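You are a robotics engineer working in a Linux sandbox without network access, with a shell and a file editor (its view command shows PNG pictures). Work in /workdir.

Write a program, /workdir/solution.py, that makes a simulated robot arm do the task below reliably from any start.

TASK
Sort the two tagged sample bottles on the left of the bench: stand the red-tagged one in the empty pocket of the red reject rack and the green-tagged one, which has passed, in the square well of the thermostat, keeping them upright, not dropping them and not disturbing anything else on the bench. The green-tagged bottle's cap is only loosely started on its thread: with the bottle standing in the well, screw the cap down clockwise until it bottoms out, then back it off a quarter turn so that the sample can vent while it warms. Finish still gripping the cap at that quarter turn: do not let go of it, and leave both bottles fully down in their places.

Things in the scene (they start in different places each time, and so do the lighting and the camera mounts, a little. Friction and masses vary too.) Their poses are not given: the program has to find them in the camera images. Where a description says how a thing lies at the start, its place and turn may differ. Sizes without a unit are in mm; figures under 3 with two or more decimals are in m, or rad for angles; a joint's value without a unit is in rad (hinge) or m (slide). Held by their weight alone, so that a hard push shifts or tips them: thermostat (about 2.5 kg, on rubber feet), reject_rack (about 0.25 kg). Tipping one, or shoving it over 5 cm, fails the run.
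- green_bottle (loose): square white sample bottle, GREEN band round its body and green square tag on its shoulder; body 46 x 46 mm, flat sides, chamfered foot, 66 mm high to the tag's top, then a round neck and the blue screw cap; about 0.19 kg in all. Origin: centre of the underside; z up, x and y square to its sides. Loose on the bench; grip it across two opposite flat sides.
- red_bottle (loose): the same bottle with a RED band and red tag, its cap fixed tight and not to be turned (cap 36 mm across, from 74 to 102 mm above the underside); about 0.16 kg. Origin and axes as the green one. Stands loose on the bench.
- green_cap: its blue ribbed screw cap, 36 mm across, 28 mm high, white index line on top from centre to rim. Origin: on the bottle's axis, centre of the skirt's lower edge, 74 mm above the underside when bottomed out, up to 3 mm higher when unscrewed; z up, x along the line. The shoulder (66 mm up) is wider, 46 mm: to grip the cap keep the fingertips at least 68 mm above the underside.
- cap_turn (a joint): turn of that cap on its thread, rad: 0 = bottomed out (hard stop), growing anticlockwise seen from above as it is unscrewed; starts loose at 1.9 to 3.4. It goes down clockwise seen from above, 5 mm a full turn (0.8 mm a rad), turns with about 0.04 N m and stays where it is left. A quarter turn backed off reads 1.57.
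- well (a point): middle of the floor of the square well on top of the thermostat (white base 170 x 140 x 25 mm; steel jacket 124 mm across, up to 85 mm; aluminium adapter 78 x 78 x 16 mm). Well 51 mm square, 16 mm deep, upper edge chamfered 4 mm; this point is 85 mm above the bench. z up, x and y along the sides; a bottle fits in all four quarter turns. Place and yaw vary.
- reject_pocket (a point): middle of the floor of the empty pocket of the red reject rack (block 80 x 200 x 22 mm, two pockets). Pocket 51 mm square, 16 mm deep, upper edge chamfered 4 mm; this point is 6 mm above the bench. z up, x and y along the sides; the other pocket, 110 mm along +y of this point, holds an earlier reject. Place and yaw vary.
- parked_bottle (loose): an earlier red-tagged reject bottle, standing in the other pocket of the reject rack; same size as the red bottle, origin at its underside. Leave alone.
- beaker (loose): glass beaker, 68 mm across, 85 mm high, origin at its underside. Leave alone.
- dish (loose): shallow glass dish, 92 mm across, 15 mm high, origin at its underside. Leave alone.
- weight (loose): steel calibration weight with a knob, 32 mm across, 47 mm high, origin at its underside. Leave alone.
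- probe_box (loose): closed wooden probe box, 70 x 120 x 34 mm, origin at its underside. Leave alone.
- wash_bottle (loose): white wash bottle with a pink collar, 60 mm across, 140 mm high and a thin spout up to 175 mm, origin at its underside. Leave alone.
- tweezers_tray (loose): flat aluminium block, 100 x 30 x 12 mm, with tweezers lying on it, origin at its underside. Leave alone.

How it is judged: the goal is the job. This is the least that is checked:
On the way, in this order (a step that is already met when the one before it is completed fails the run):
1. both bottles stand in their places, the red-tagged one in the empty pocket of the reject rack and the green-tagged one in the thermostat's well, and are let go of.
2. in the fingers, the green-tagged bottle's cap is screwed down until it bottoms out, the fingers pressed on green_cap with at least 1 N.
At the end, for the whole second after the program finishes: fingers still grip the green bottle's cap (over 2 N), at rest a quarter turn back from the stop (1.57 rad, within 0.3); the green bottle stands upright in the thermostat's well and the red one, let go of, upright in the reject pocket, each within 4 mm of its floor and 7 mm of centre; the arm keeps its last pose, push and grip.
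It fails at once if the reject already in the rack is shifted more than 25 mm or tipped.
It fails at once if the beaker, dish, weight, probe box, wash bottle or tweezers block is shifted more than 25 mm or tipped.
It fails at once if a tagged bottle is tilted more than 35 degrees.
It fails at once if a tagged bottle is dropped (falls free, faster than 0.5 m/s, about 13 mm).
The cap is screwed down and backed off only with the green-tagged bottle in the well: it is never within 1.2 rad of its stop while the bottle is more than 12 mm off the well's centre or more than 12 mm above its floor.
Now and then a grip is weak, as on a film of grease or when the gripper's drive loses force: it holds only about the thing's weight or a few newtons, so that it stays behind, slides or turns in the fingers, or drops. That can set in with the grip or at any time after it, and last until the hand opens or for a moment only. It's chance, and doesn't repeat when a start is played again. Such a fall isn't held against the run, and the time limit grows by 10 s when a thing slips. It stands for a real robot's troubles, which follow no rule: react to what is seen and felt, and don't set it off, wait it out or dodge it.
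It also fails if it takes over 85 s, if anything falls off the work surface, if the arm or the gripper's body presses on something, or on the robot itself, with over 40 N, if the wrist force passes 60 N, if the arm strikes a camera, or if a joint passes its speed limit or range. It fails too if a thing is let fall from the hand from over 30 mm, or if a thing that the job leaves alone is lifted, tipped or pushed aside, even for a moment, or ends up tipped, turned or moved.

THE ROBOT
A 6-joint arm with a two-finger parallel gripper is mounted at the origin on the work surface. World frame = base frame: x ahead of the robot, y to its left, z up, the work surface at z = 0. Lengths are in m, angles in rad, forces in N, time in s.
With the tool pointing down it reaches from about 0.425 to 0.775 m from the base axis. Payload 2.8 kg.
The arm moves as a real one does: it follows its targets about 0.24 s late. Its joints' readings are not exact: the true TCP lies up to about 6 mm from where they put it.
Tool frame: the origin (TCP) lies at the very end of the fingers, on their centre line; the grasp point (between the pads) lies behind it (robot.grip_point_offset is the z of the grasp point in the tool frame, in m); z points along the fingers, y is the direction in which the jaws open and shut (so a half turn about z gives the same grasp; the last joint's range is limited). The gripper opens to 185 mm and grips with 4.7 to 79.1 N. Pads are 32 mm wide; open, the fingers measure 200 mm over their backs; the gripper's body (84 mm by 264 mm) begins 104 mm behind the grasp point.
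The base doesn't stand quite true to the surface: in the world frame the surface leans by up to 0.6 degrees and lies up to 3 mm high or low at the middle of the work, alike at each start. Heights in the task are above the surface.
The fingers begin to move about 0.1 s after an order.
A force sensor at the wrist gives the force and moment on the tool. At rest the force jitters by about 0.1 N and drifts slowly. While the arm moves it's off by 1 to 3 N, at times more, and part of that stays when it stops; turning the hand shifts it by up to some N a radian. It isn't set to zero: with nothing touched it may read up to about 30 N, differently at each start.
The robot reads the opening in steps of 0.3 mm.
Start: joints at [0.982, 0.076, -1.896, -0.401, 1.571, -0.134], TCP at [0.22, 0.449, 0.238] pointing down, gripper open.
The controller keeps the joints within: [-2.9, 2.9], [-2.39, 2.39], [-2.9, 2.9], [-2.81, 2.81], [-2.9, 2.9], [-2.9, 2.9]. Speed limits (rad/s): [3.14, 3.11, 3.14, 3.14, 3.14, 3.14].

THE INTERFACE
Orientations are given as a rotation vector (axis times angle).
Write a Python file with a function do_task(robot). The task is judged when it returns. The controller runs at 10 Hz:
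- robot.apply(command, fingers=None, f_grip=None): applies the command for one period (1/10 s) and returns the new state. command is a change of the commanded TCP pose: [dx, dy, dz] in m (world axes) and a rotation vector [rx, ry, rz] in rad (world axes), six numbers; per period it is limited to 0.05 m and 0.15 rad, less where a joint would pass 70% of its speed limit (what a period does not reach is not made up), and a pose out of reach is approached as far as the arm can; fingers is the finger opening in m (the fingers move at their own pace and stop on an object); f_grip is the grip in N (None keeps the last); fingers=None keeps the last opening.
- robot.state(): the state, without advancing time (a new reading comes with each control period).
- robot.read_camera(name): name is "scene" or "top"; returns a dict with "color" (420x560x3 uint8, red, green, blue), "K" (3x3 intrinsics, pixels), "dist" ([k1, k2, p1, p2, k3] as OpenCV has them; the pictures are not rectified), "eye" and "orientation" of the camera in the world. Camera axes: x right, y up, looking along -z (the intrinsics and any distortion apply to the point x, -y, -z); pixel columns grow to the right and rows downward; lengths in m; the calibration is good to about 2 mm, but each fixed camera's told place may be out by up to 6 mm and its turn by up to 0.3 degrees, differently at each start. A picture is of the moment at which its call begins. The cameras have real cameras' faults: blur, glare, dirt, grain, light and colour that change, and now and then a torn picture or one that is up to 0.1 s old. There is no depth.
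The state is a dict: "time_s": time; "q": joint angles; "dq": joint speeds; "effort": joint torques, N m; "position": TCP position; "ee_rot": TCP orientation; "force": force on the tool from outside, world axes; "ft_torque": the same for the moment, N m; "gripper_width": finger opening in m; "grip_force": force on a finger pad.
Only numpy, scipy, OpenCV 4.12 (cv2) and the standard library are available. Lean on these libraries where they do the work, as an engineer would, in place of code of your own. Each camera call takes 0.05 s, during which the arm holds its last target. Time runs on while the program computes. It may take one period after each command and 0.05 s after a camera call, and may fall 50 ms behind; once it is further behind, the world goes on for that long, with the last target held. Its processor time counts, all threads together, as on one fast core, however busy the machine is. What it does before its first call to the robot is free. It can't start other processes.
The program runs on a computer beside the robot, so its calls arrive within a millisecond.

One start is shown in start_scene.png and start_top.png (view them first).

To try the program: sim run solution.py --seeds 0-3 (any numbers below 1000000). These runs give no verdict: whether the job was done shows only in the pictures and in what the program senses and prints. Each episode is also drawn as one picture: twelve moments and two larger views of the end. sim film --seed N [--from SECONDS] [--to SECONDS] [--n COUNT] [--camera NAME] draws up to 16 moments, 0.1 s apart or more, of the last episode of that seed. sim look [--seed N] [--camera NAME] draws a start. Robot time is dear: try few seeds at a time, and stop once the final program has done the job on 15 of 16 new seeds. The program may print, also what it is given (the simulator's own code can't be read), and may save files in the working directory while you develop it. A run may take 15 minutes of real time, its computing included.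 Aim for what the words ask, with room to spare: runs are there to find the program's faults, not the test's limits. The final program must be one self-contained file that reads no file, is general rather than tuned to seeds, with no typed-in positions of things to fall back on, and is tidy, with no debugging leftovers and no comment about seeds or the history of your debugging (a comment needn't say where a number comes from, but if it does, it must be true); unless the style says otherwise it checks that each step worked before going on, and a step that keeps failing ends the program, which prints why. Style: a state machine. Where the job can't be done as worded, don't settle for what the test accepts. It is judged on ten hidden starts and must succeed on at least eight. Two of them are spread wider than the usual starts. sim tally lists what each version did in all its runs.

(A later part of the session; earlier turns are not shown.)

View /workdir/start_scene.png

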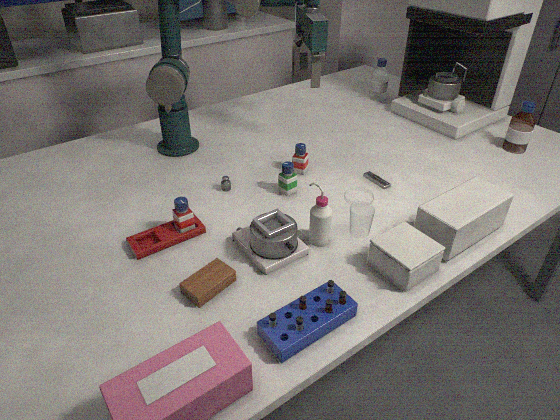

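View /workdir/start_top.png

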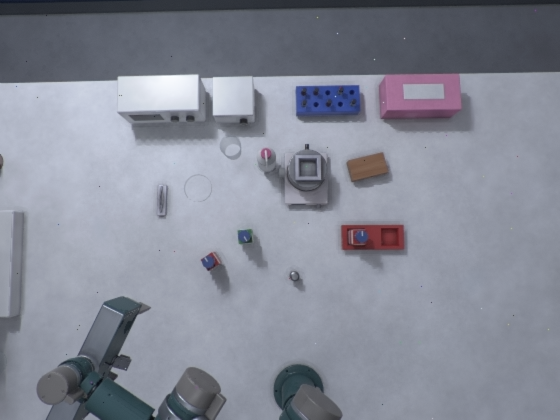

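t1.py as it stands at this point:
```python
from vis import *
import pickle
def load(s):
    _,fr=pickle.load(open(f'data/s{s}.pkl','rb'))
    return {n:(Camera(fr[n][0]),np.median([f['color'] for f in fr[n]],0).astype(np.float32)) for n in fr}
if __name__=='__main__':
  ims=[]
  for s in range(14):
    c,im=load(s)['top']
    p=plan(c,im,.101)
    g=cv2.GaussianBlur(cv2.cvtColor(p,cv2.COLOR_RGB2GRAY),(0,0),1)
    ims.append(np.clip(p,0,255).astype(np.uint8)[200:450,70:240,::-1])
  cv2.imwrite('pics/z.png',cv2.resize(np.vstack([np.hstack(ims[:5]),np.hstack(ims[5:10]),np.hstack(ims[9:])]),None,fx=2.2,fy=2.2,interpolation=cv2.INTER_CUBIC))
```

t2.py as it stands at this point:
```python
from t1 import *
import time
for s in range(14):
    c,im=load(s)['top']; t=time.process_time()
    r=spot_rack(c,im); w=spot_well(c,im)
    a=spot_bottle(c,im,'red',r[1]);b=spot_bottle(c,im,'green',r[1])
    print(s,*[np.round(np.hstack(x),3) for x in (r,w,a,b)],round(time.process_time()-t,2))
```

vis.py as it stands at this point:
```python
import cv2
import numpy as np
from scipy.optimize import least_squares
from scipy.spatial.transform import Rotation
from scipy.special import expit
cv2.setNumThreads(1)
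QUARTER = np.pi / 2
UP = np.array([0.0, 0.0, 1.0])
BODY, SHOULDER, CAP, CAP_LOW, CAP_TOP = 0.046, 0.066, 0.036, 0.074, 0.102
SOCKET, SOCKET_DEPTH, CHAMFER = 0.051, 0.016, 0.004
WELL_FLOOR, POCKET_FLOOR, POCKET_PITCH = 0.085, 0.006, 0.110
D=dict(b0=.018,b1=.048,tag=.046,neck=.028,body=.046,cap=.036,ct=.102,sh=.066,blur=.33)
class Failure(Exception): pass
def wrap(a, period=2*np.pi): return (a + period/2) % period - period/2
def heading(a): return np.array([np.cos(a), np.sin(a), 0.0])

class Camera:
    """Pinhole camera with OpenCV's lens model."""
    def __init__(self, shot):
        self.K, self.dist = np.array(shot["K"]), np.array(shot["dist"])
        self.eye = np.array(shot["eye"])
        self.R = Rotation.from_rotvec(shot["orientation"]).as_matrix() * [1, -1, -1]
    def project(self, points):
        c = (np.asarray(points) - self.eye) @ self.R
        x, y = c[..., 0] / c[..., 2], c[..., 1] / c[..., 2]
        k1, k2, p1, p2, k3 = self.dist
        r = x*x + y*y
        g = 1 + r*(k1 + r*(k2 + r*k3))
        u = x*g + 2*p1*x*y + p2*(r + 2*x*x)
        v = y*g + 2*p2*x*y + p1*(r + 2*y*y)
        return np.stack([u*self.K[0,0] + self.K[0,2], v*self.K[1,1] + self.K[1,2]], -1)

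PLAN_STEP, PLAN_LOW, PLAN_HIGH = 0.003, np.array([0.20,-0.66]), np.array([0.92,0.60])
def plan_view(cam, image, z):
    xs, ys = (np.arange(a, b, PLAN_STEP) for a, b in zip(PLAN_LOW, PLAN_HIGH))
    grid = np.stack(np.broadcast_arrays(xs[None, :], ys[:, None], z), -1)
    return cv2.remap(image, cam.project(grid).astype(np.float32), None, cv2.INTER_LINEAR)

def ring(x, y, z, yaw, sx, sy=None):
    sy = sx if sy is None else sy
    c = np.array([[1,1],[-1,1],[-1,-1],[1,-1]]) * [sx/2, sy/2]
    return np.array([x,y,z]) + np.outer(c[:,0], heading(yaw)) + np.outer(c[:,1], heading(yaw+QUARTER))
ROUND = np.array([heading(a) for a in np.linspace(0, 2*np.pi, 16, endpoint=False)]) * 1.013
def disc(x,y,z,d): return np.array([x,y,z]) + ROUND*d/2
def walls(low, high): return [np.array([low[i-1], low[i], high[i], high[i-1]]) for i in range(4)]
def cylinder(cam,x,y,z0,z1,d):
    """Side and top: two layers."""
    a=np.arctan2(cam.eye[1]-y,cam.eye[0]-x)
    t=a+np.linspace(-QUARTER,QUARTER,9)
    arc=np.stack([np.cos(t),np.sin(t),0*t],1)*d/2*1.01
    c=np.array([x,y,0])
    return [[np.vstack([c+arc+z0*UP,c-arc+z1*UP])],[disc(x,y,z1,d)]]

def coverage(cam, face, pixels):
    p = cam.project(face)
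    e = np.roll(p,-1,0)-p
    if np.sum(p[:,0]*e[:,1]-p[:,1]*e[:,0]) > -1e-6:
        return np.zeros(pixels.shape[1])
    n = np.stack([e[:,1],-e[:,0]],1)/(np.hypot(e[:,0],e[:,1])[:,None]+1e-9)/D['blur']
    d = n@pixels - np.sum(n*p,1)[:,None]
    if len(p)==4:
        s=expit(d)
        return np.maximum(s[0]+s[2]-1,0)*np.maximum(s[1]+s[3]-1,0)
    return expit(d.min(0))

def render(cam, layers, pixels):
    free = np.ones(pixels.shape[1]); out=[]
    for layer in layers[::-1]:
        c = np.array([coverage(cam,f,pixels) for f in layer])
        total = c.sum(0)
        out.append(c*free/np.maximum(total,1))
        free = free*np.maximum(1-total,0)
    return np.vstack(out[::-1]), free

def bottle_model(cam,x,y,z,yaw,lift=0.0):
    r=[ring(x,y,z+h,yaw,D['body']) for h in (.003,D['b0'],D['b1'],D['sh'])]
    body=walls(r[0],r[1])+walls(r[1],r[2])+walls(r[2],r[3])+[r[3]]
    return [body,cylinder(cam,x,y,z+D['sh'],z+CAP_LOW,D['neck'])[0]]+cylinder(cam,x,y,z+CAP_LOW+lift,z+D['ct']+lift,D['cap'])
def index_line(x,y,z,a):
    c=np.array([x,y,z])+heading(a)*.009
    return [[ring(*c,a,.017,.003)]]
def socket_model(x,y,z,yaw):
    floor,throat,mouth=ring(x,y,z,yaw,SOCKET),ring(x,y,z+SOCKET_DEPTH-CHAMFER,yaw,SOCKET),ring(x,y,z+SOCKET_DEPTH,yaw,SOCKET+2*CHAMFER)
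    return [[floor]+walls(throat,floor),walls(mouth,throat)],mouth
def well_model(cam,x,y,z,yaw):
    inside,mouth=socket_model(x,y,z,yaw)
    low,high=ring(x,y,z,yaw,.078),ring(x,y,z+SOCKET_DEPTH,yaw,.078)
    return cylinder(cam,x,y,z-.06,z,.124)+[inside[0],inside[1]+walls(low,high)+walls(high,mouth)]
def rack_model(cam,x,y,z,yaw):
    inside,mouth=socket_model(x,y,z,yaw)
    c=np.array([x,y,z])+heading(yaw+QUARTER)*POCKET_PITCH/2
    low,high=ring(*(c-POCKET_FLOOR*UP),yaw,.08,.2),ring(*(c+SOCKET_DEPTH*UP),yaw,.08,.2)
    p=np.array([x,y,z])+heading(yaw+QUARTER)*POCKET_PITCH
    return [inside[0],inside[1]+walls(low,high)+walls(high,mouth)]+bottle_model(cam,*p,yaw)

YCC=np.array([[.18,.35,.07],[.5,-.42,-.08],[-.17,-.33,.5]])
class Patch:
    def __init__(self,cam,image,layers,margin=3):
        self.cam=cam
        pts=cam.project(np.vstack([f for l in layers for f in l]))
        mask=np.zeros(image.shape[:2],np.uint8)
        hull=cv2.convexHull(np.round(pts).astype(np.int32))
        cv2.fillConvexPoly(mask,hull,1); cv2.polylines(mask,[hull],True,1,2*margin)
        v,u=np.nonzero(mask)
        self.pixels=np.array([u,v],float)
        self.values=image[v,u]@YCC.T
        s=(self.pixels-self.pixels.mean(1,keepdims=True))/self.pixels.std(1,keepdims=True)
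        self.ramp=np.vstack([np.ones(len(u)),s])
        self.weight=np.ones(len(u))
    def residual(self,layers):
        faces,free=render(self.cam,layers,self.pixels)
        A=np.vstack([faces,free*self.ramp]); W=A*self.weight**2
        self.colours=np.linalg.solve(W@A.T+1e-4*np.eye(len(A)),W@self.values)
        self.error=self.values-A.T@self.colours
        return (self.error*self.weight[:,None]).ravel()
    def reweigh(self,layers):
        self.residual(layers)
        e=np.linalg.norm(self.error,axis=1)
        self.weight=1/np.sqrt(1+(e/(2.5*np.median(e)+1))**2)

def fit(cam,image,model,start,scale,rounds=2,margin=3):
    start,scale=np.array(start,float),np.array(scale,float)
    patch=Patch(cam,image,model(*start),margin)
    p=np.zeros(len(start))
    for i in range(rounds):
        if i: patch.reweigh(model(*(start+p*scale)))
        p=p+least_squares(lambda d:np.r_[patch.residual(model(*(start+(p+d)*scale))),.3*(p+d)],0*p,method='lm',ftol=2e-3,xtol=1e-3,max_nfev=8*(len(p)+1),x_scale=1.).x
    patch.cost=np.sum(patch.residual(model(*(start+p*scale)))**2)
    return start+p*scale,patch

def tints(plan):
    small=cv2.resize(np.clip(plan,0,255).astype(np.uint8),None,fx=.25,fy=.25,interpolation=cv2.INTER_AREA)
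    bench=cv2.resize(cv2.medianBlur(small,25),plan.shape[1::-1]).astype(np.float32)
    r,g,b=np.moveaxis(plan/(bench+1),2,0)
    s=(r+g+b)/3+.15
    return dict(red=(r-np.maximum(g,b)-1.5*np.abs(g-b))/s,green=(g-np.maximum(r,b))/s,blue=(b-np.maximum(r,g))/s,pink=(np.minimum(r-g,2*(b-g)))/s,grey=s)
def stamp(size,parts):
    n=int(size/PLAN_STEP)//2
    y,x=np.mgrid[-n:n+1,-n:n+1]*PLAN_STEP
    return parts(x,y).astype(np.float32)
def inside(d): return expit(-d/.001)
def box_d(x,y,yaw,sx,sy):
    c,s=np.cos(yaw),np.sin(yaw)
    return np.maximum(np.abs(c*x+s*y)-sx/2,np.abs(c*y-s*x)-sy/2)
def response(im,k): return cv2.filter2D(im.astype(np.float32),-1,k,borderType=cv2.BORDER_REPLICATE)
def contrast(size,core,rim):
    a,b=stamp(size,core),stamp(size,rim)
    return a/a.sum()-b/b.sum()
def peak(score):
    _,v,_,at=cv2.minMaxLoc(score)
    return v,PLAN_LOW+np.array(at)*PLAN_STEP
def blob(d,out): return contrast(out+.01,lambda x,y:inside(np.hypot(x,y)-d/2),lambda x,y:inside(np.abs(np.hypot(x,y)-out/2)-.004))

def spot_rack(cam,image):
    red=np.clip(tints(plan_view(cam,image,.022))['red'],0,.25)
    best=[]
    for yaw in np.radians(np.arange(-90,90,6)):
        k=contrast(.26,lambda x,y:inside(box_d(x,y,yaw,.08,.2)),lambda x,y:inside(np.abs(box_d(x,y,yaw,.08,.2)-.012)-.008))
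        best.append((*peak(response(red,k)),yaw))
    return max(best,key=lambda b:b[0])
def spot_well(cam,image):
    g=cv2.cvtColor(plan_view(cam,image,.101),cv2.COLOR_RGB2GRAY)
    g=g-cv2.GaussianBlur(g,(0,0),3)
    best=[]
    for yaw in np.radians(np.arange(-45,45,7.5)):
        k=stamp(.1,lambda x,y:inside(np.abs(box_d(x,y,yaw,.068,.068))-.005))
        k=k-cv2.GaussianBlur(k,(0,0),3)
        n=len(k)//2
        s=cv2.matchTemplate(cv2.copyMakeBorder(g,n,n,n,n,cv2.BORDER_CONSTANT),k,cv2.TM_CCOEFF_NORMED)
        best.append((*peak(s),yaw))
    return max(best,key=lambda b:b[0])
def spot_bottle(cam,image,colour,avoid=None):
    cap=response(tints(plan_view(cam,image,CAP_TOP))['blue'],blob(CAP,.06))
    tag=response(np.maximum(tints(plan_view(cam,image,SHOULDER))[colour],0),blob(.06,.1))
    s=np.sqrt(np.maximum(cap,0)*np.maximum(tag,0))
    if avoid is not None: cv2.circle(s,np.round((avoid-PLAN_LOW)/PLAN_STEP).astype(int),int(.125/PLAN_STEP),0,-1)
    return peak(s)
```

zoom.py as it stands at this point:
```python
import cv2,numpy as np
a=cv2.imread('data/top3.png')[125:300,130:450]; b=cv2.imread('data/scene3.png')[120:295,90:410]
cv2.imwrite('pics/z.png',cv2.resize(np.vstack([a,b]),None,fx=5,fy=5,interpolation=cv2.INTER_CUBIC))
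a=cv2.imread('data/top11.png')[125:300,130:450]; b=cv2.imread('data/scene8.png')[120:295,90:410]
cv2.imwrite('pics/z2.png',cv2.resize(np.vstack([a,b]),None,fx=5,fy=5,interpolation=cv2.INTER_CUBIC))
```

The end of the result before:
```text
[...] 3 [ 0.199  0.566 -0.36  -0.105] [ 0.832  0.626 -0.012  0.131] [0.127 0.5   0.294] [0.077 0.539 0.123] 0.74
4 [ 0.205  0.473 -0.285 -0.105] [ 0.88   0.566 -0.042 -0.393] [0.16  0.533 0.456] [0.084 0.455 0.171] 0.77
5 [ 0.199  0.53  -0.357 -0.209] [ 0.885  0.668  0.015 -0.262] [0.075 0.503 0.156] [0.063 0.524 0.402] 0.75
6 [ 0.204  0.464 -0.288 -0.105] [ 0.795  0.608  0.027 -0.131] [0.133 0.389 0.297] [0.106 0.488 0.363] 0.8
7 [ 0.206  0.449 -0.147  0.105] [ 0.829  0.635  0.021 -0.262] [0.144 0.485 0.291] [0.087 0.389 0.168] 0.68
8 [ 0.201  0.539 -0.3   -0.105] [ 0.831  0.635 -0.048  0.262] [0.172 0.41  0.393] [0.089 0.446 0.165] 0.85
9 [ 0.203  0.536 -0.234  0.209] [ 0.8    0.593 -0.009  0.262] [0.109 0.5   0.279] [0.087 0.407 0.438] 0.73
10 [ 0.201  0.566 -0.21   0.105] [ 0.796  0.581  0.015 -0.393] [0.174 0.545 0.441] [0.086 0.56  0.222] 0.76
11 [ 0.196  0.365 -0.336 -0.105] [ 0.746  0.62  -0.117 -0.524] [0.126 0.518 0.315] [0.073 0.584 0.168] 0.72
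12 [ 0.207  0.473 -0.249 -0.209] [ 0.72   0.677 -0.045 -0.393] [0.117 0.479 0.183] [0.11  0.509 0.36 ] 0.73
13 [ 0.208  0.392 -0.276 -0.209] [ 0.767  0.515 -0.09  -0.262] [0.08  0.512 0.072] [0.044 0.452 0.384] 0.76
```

```bash
cd /workdir; python3 - <<'E'
s=open('vis.py').read()
s=s[:s.index('def spot_bottle')]+'''def spot_bottle(views,colour,avoid=None):
    s=0
    for name,(z_cap,z_tag) in dict(top=(CAP_TOP,SHOULDER),scene=(.09,.045)).items():
        cam,image=views[name]
        cap=response(np.clip(tints(plan_view(cam,image,z_cap))['blue'],0,.3),blob(CAP,.09))
        tag=response(np.clip(tints(plan_view(cam,image,z_tag))[colour],0,.3),blob(.06,.13))
        s=s+np.sqrt(np.maximum(cap,0)*np.maximum(tag,0))*(1 if name=='top' else .5)
    if avoid is not None: cv2.circle(s,np.round((avoid-PLAN_LOW)/PLAN_STEP).astype(int),int(.125/PLAN_STEP),0,-1)
    return peak(s)
def scan(cam,image,model,starts):
    patch=Patch(cam,image,model(*starts[0]),4)
    return min(starts,key=lambda p:np.sum(patch.residual(model(*p))**2))
'''
open('vis.py','w').write(s)
E
cat > t2.py <<'E'
from t1 import *
import time,pickle
def draw(cam,im,layers,c,half=36,k=4):
    u,v=np.round(cam.project(c)).astype(int)
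    o=cv2.resize(np.clip(cv2.getRectSubPix(im,(2*half+1,2*half+1),(float(u),float(v))),0,255).astype(np.uint8)[...,::-1],None,fx=k,fy=k,interpolation=cv2.INTER_CUBIC)
    for l in layers:
        for f in l:
            p=cam.project(f); e=np.roll(p,-1,0)-p
            if np.sum(p[:,0]*e[:,1]-p[:,1]*e[:,0])>0: continue
            p=(p-[u-half,v-half]+.5)*k-.5
            cv2.polylines(o,[np.round(p*16).astype(np.int32)],True,(0,255,255),1,cv2.LINE_AA,4)
    return o
if __name__=='__main__':
  rows=[];res={}
  for s in range(14):
    V=load(s);c,im=V['top']
    r=spot_rack(c,im); w=spot_well(c,im)
    a=spot_bottle(V,'red',r[1]);b=spot_bottle(V,'green',r[1])
    t=time.process_time();row=[];print(s,round(a[0],2),round(b[0],2))
    for name,M,xy,z,yaws in [('rack',rack_model,r[1]-.055*heading(r[2]+QUARTER)[:2],.006,[r[2]]),('well',well_model,w[1],.085,[w[2]]),('red',bottle_model,a[1],0,np.arange(6)*QUARTER/6),('green',bottle_model,b[1],0,np.arange(6)*QUARTER/6)]:
        out=[]
        for n in ('top','scene'):
            c,im=V[n]; m=lambda x,y,yaw:M(c,x,y,z,yaw)
            if n=='top': st=scan(c,im,m,[(*xy,y) for y in yaws])
            else: st=scan(c,im,m,[p+[dx,dy,0] for dx in (0,-.008,.008) for dy in (0,-.006,.006)])
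            p,pa=fit(c,im,m,st,[.001,.001,.02]); out.append(p); res[s,name,n]=p
            row.append(draw(c,im,m(*p),[*p[:2],z+.02],half=36 if name in('rack','well') else 24,k=3 if name in('rack','well') else 4.47))
        print('   ',name,out[0].round(3),((out[1]-out[0])*[1e3,1e3,57.3]).round(1))
    print('    t',time.process_time()-t)
    rows.append(np.hstack([x[:219,:219] for x in row]))
  cv2.imwrite('pics/z.png',np.vstack(rows[:7]));cv2.imwrite('pics/z2.png',np.vstack(rows[7:]))
  pickle.dump(res,open('data/fits.pkl','wb'))
E
export OMP_NUM_THREADS=1 OPENBLAS_NUM_THREADS=1; python3 t2.py
```

View /workdir/pics/z.png

```text
0 0.15 0.08
    rack [ 0.452 -0.402  0.092] [-9.9 -0.8  0.5]
    well [ 0.541 -0.161 -0.485] [-7.8 -2.7  1. ]
    red [0.447 0.15  1.373] [-15.2   6.6  -1.7]
    green [0.459 0.255 0.349] [-15.9  11.1   9.4]
    t 1.3349893769999999
1 0.14 0.09
    rack [ 0.456 -0.286 -0.035] [ 16.5 -15.8   0.4]
    well [0.63  0.031 0.45 ] [ 14.2 -14.5  -0.1]
    red [0.48  0.306 0.072] [ 12.9 -13.4  19. ]
    green [0.425 0.118 1.042] [ 14.4 -13.9  -1.4]
    t 1.6529941349999993
2 0.15 0.13
    rack [ 0.47  -0.396 -0.177] [1.4 1.  0.5]
    well [ 0.471  0.017 -0.399] [-1.5 -0.1 -0.6]
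    red [0.607 0.221 1.217] [-3.4  2.7 -6. ]
    green [0.456 0.396 0.004] [-6.5  5.3 11.8]
    t 1.146748175
3 0.18 0.14
    rack [ 0.559 -0.416 -0.137] [8.2 1.4 0.4]
    well [ 0.624 -0.013  0.093] [ 9.5 -3.  -0.3]
    red [0.499 0.291 1.228] [ 5.7 -0.9  0.2]
    green [0.537 0.12  0.01 ] [ 7.3  1.1 -8.3]
    t 1.5424272539999997
4 0.19 0.15
    rack [ 0.468 -0.339 -0.135] [ 1.3 -5.2  0.8]
    well [ 0.565 -0.042 -0.424] [ 2.8 -0.1 -0.3]
    red [0.535 0.46  0.918] [-9.2  8.1 -0.9]
    green [0.456 0.17  0.515] [-6.   2.5  7.7]
    t 1.2862665579999994
5 0.16 0.13
    rack [ 0.522 -0.414 -0.182] [ 7.8 -7.2  0.4]
    well [ 0.666  0.015 -0.216] [ 6.2 -5.3  0.5]
    red [0.502 0.154 0.202] [ 2.1 -3.5  4.8]
    green [0.524 0.402 0.295] [-0.4 -2.  12.3]
    t 1.3280515470000012
6 0.19 0.17
    rack [ 0.462 -0.343 -0.06 ] [ 7.7 -2.2  0.2]
    well [ 0.608  0.027 -0.112] [ 8.3 -1.2 -0.2]
    red [0.39  0.296 0.413] [ 5.7 -0.3  9.9]
    green [0.489 0.363 0.016] [  4.1   1.7 -22.4]
    t 1.3568367899999991
7 0.19 0.16
    rack [ 0.455 -0.202  0.129] [1.5 2.7 0.3]
    well [ 0.633  0.023 -0.268] [3.3 0.8 0.1]
    red [0.483 0.29  0.274] [ 1.1  8.6 -0.1]
    green [0.386 0.167 0.301] [0.7 8.7 0.5]
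    t 1.6686795299999986
8 0.2 0.14
    rack [ 0.536 -0.354 -0.053] [18.5 -3.8  0.2]
    well [ 0.635 -0.047  0.28 ] [ 6.   3.7 -0.1]
    red [0.413 0.397 0.003] [ 15.6 -11.   -0. ]
    green [ 0.446  0.167 -0.004] [17.2 -7.7 -5.2]
    t 2.2306050469999974
9 0.19 0.14
    rack [ 0.546 -0.29   0.166] [-3.2 -0.9  1. ]
    well [ 0.592 -0.009  0.279] [-5.1 -3.2  1.3]
    red [ 0.499  0.281 -0.072] [ -9.2   3.2 -18. ]
    green [0.407 0.438 0.491] [-14.3   7.7  11.6]
    t 2.5194541669999992
10 0.19 0.12
    rack [ 0.575 -0.265  0.144] [8.3 2.4 0.5]
    well [ 0.579  0.017 -0.347] [ 9.4  1.6 -0.6]
    red [0.547 0.443 0.637] [2.4 5.7 6.7]
    green [0.561 0.222 0.809] [3.3 4.7 3.2]
    t 2.1003135680000007
11 0.19 0.15
    rack [ 0.36  -0.39  -0.143] [ 6.8 -8.5 -0. ]
    well [ 0.619 -0.116 -0.452] [12.3 -9.2  0. ]
    red [0.519 0.316 0.657] [ 3.3 -5.8  2.7]
    green [0.585 0.168 1.003] [ 4.3 -6.3 -1.7]
    t 1.5137223770000006
12 0.17 0.16
    rack [ 0.464 -0.304 -0.161] [ 16.9 -10.9   0.6]
    well [ 0.675 -0.042 -0.321] [-1.6 -5.2 -0.5]
    red [ 0.479  0.184 -0.386] [-9.   5.9 -0.7]
    green [ 0.507  0.366 -0.126] [ 14.1 -14.2   0.1]
    t 1.7846300749999955
13 0.16 0.09
    rack [ 0.38  -0.333 -0.202] [ 3.6 -4.6  0.1]
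    well [ 0.515 -0.089 -0.236] [  3.1 -11.   -0.9]
    red [0.513 0.071 0.416] [ 1.1 -4.5  6.9]
    green [0.451 0.385 0.385] [ 0.9 -4.6 15.2]
    t 1.5410495080000004
```

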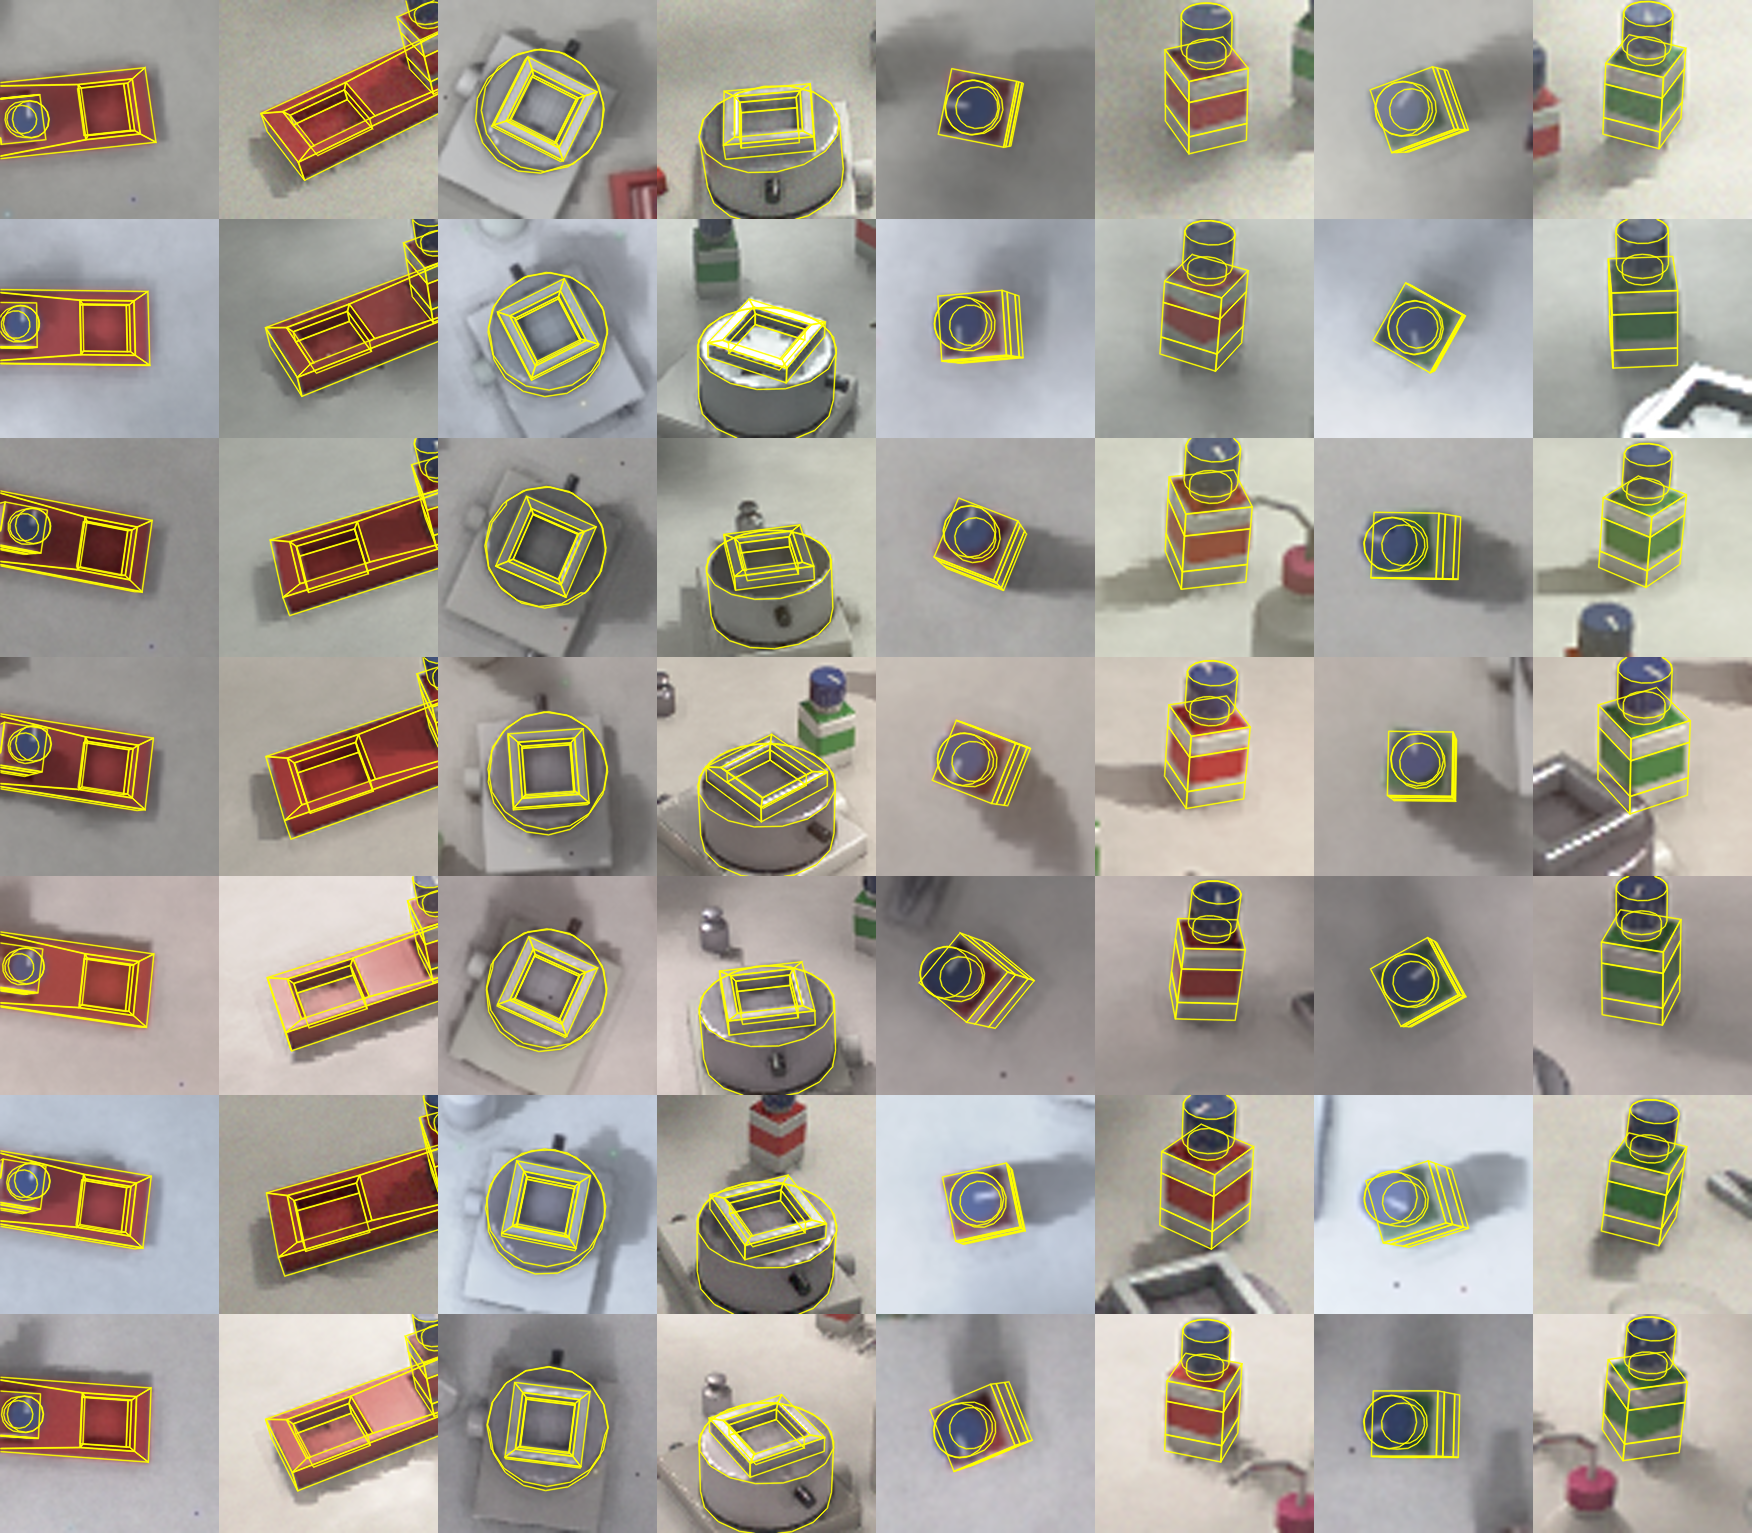

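```bash
cd /workdir; export OMP_NUM_THREADS=1 OPENBLAS_NUM_THREADS=1; python3 - <<'E'
s=open('vis.py').read()
s=s.replace("+[r[3]]\n    return [body,","+[r[3]]\n    return [body,[ring(x,y,z+D['sh'],yaw,D['tag'])],")
s=s.replace("for h in (.003,D['b0'],D['b1'],D['sh'])","for h in (.003,D['b0'],D['b1'],D['sh'])").replace("tag=.046","tag=.043")
open('vis.py','w').write(s)
E
cat > t3.py <<'E'
from t2 import *
import vis
res=pickle.load(open('data/fits.pkl','rb'))
keys=['b0','b1','tag','neck','body','cap','ct','blur']; D0=dict(D)
rows=[]
for n in ('scene','top'):
  out=[];row=[]
  for s in (2,3,4,5,6,7,10,11):
    c,im=load(s)[n]
    for col in ('red','green'):
        def m(x,y,yaw,*d):
            D.update(zip(keys,d)); return bottle_model(c,x,y,0,yaw)
        st=res[s,col,n].copy(); st[2]=res[s,col,'scene'][2]
        p,pa=fit(c,im,m,[*st]+[D0[k] for k in keys],[.001,.001,.05]+[.001]*7+[.02],rounds=3)
        out.append(p[3:])
        if s<6:
          u,v=pa.pixels.astype(int); A=np.zeros((420,560,3));B=A.copy();Yi=np.linalg.inv(YCC).T
          A[v,u]=pa.values@Yi;B[v,u]=(pa.values-pa.error)@Yi
          cu,cv_=int(u.mean()),int(v.mean())
          row.append(np.vstack([cv2.resize(np.clip(X[cv_-24:cv_+24,cu-16:cu+16,::-1],0,255).astype(np.uint8),None,fx=7,fy=7,interpolation=0) for X in (A,B)]))
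  rows.append(np.hstack(row))
  print(n,dict(zip(keys,np.median(out,0).round(4))),np.std(out,0).round(4))
cv2.imwrite('pics/z.png',np.vstack(rows))
E
python3 t3.py
```

View /workdir/pics/z.png

```text
scene {'b0': np.float64(0.0245), 'b1': np.float64(0.0486), 'tag': np.float64(0.0413), 'neck': np.float64(0.0249), 'body': np.float64(0.0431), 'cap': np.float64(0.035), 'ct': np.float64(0.1028), 'blur': np.float64(0.208)} [0.0023 0.0023 0.0045 0.0049 0.0013 0.0006 0.002  0.0309]
top {'b0': np.float64(0.0119), 'b1': np.float64(0.0501), 'tag': np.float64(0.0446), 'neck': np.float64(0.0165), 'body': np.float64(0.0459), 'cap': np.float64(0.0325), 'ct': np.float64(0.1009), 'blur': np.float64(0.6601)} [0.0439 0.018  0.009  0.0062 0.0048 0.0027 0.0056 0.2212]
```

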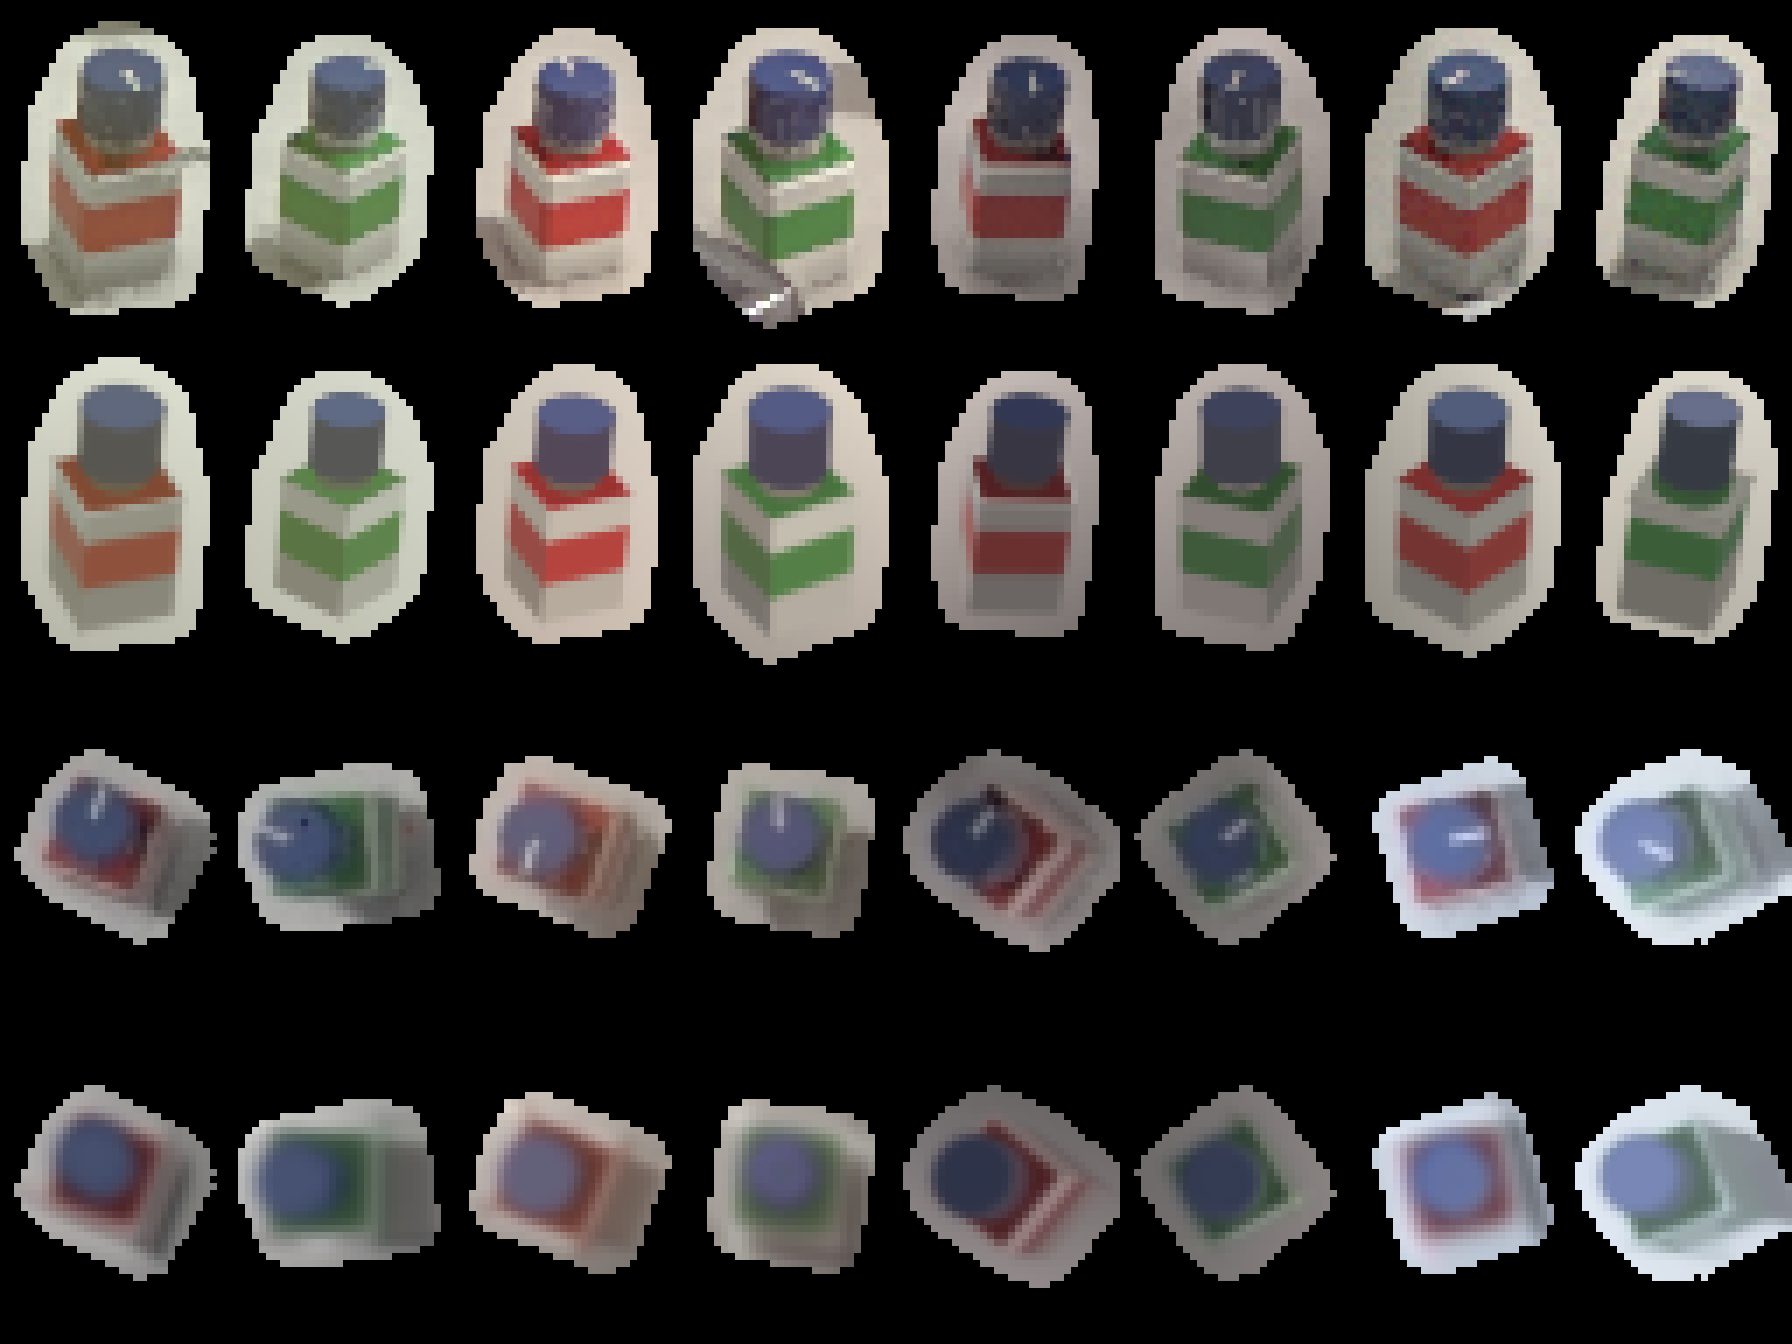

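```bash
cd /workdir; export OMP_NUM_THREADS=1 OPENBLAS_NUM_THREADS=1; python3 - <<'E'
s=open('vis.py').read()
a=s.index('def cylinder'); b=s.index('def tints')
s=s[:a]+'''def paint(material, faces): return [(material,f) for f in faces]
def cylinder(cam,material,x,y,z0,z1,d):
    t=np.arctan2(cam.eye[1]-y,cam.eye[0]-x)+np.linspace(-QUARTER,QUARTER,7)
    arc=np.stack([np.cos(t),np.sin(t),0*t],1)*d/2*1.01
    c=np.array([x,y,0])
    return [[(material,np.vstack([c+arc+z0*UP,c-arc+z1*UP]))],[(material,disc(x,y,z1,d))]]

def coverage(p, pixels):
    e = np.concatenate([p[1:],p[:1]])-p
    if p[:,0]@e[:,1]-p[:,1]@e[:,0] > -1e-6:
        return np.zeros(pixels.shape[1])
    n = e[:,::-1]*[1,-1]/(np.hypot(e[:,:1],e[:,1:])*D['blur']+1e-9)
    d = n@pixels - np.sum(n*p,1)[:,None]
    if len(p)==4:
        s=np.clip(d/5+.5,0,1)
        return np.maximum(s[0]+s[2]-1,0)*np.maximum(s[1]+s[3]-1,0)
    return np.clip(d.min(0)/5+.5,0,1)

def render(cam, layers, pixels):
    faces=[f for layer in layers for _,f in layer]
    flat=np.split(cam.project(np.vstack(faces)),np.cumsum([len(f) for f in faces])[:-1])
    cover=np.array([coverage(p,pixels) for p in flat])
    free = np.ones(pixels.shape[1])
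    for c in np.split(cover,np.cumsum([len(l) for l in layers])[:-1])[::-1]:
        total = c.sum(0)
        c*=free/np.maximum(total,1)
        free = free*np.maximum(1-total,0)
    return cover, free

def bottle_model(cam,x,y,z,yaw,lift=0.0):
    r=[ring(x,y,z+h,yaw,D['body']) for h in (.003,D['b0'],D['b1'],D['sh'])]
    body=paint('white',walls(r[0],r[1])+walls(r[2],r[3]))+paint('tag',walls(r[1],r[2])+[r[3]])
    return [body,cylinder(cam,'white',x,y,z+D['sh'],z+CAP_LOW,D['neck'])[0]]+cylinder(cam,'cap',x,y,z+CAP_LOW+lift,z+D['ct']+lift,D['cap'])
def socket_model(x,y,z,yaw):
    floor,throat,mouth=ring(x,y,z,yaw,SOCKET),ring(x,y,z+SOCKET_DEPTH-CHAMFER,yaw,SOCKET),ring(x,y,z+SOCKET_DEPTH,yaw,SOCKET+2*CHAMFER)
    return [paint('socket',[floor]+walls(floor[::-1],throat[::-1])),paint('block',walls(mouth,throat))],mouth
def well_model(cam,x,y,z,yaw):
    inside,mouth=socket_model(x,y,z,yaw)
    low,high=ring(x,y,z,yaw,.078),ring(x,y,z+SOCKET_DEPTH,yaw,.078)
    return cylinder(cam,'steel',x,y,z-.06,z,.124)+[inside[0],inside[1]+paint('block',walls(low,high)+walls(high,mouth))]
def rack_model(cam,x,y,z,yaw):
    inside,mouth=socket_model(x,y,z,yaw)
    c=np.array([x,y,z])+heading(yaw+QUARTER)*POCKET_PITCH/2
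    low,high=ring(*(c-POCKET_FLOOR*UP),yaw,.08,.2),ring(*(c+SOCKET_DEPTH*UP),yaw,.08,.2)
    p=np.array([x,y,z])+heading(yaw+QUARTER)*POCKET_PITCH
    return [inside[0],inside[1]+paint('block',walls(low,high)+walls(high,mouth))]+bottle_model(cam,*p,yaw)

YCC=np.array([[.1,.2,.04],[.5,-.42,-.08],[-.17,-.33,.5]])
class Patch:
    def __init__(self,cam,image,layers,margin=3):
        self.cam=cam
        pts=cam.project(np.vstack([f for l in layers for _,f in l]))
        mask=np.zeros(image.shape[:2],np.uint8)
        hull=cv2.convexHull(np.round(pts).astype(np.int32))
        cv2.fillConvexPoly(mask,hull,1); cv2.polylines(mask,[hull],True,1,2*margin)
        v,u=np.nonzero(mask)
        self.pixels=np.array([u,v],float)
        self.values=image[v,u]@YCC.T
        s=(self.pixels-self.pixels.mean(1,keepdims=True))/self.pixels.std(1,keepdims=True)
        self.ramp=np.vstack([np.ones(len(u)),s])
        self.weight=np.ones(len(u))
        names=np.array([m for l in layers for m,_ in l])
        self.names=names
        same=(names[:,None]==names)*1.
        self.tie=np.zeros((len(names)+3,)*2)
        self.tie[:-3,:-3]=D['tie']*(np.eye(len(names))-same/same.sum(0))
    def residual(self,layers):
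        faces,free=render(self.cam,layers,self.pixels)
        A=np.vstack([faces,free*self.ramp]); W=A*self.weight**2
        self.colours=np.linalg.solve(W@A.T+self.tie+1e-4*np.eye(len(A)),W@self.values)
        self.error=self.values-A.T@self.colours
        return np.r_[(self.error*self.weight[:,None]).ravel(),(self.tie@self.colours).ravel()/np.sqrt(D['tie'])]
    def reweigh(self,layers):
        self.residual(layers)
        e=np.linalg.norm(self.error,axis=1)
        self.weight=1/np.sqrt(1+(e/(4*np.median(e)+1))**2)

def fit(cam,image,model,start,scale,rounds=2,margin=3):
    start,scale=np.array(start,float),np.array(scale,float)
    p=start
    for i in range(rounds):
        patch=Patch(cam,image,model(*p),margin)
        if i: patch.reweigh(model(*p))
        def f(d): return np.r_[patch.residual(model(*(p+d*scale))),.3*d]
        p=p+scale*least_squares(f,0*p,lambda d:approx_fprime(d,f,.1),method='lm',ftol=1e-3,xtol=1e-2,max_nfev=10,x_scale=1.).x
    patch.cost=np.sum(patch.residual(model(*p))**2)
    return p,patch

'''+s[b:]
s=s.replace("import least_squares","import approx_fprime, least_squares").replace("blur=.33","blur=.28,tie=2.").replace("b0=.018,b1=.048","b0=.024,b1=.05")
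open('vis.py','w').write(s)
s=open('t2.py').read().replace("for f in l:","for _,f in l:");open('t2.py','w').write(s)
s=open('t3.py').read().replace("'tag',","'sh',").replace("'ct',","").replace("[.001]*7","[.001]*6");open('t3.py','w').write(s)
E
python3 t3.py
```

View /workdir/pics/z.png

```text
scene {'b0': np.float64(0.0239), 'b1': np.float64(0.0479), 'sh': np.float64(0.066), 'neck': np.float64(0.0264), 'body': np.float64(0.0428), 'cap': np.float64(0.0348), 'blur': np.float64(0.2347)} [0.0012 0.0012 0.0011 0.0012 0.0006 0.0005 0.0299]
top {'b0': np.float64(0.0074), 'b1': np.float64(0.0324), 'sh': np.float64(0.0643), 'neck': np.float64(0.0175), 'body': np.float64(0.0411), 'cap': np.float64(0.0324), 'blur': np.float64(0.5444)} [0.0176 0.0328 0.0093 0.0091 0.0011 0.0014 0.1146]
```

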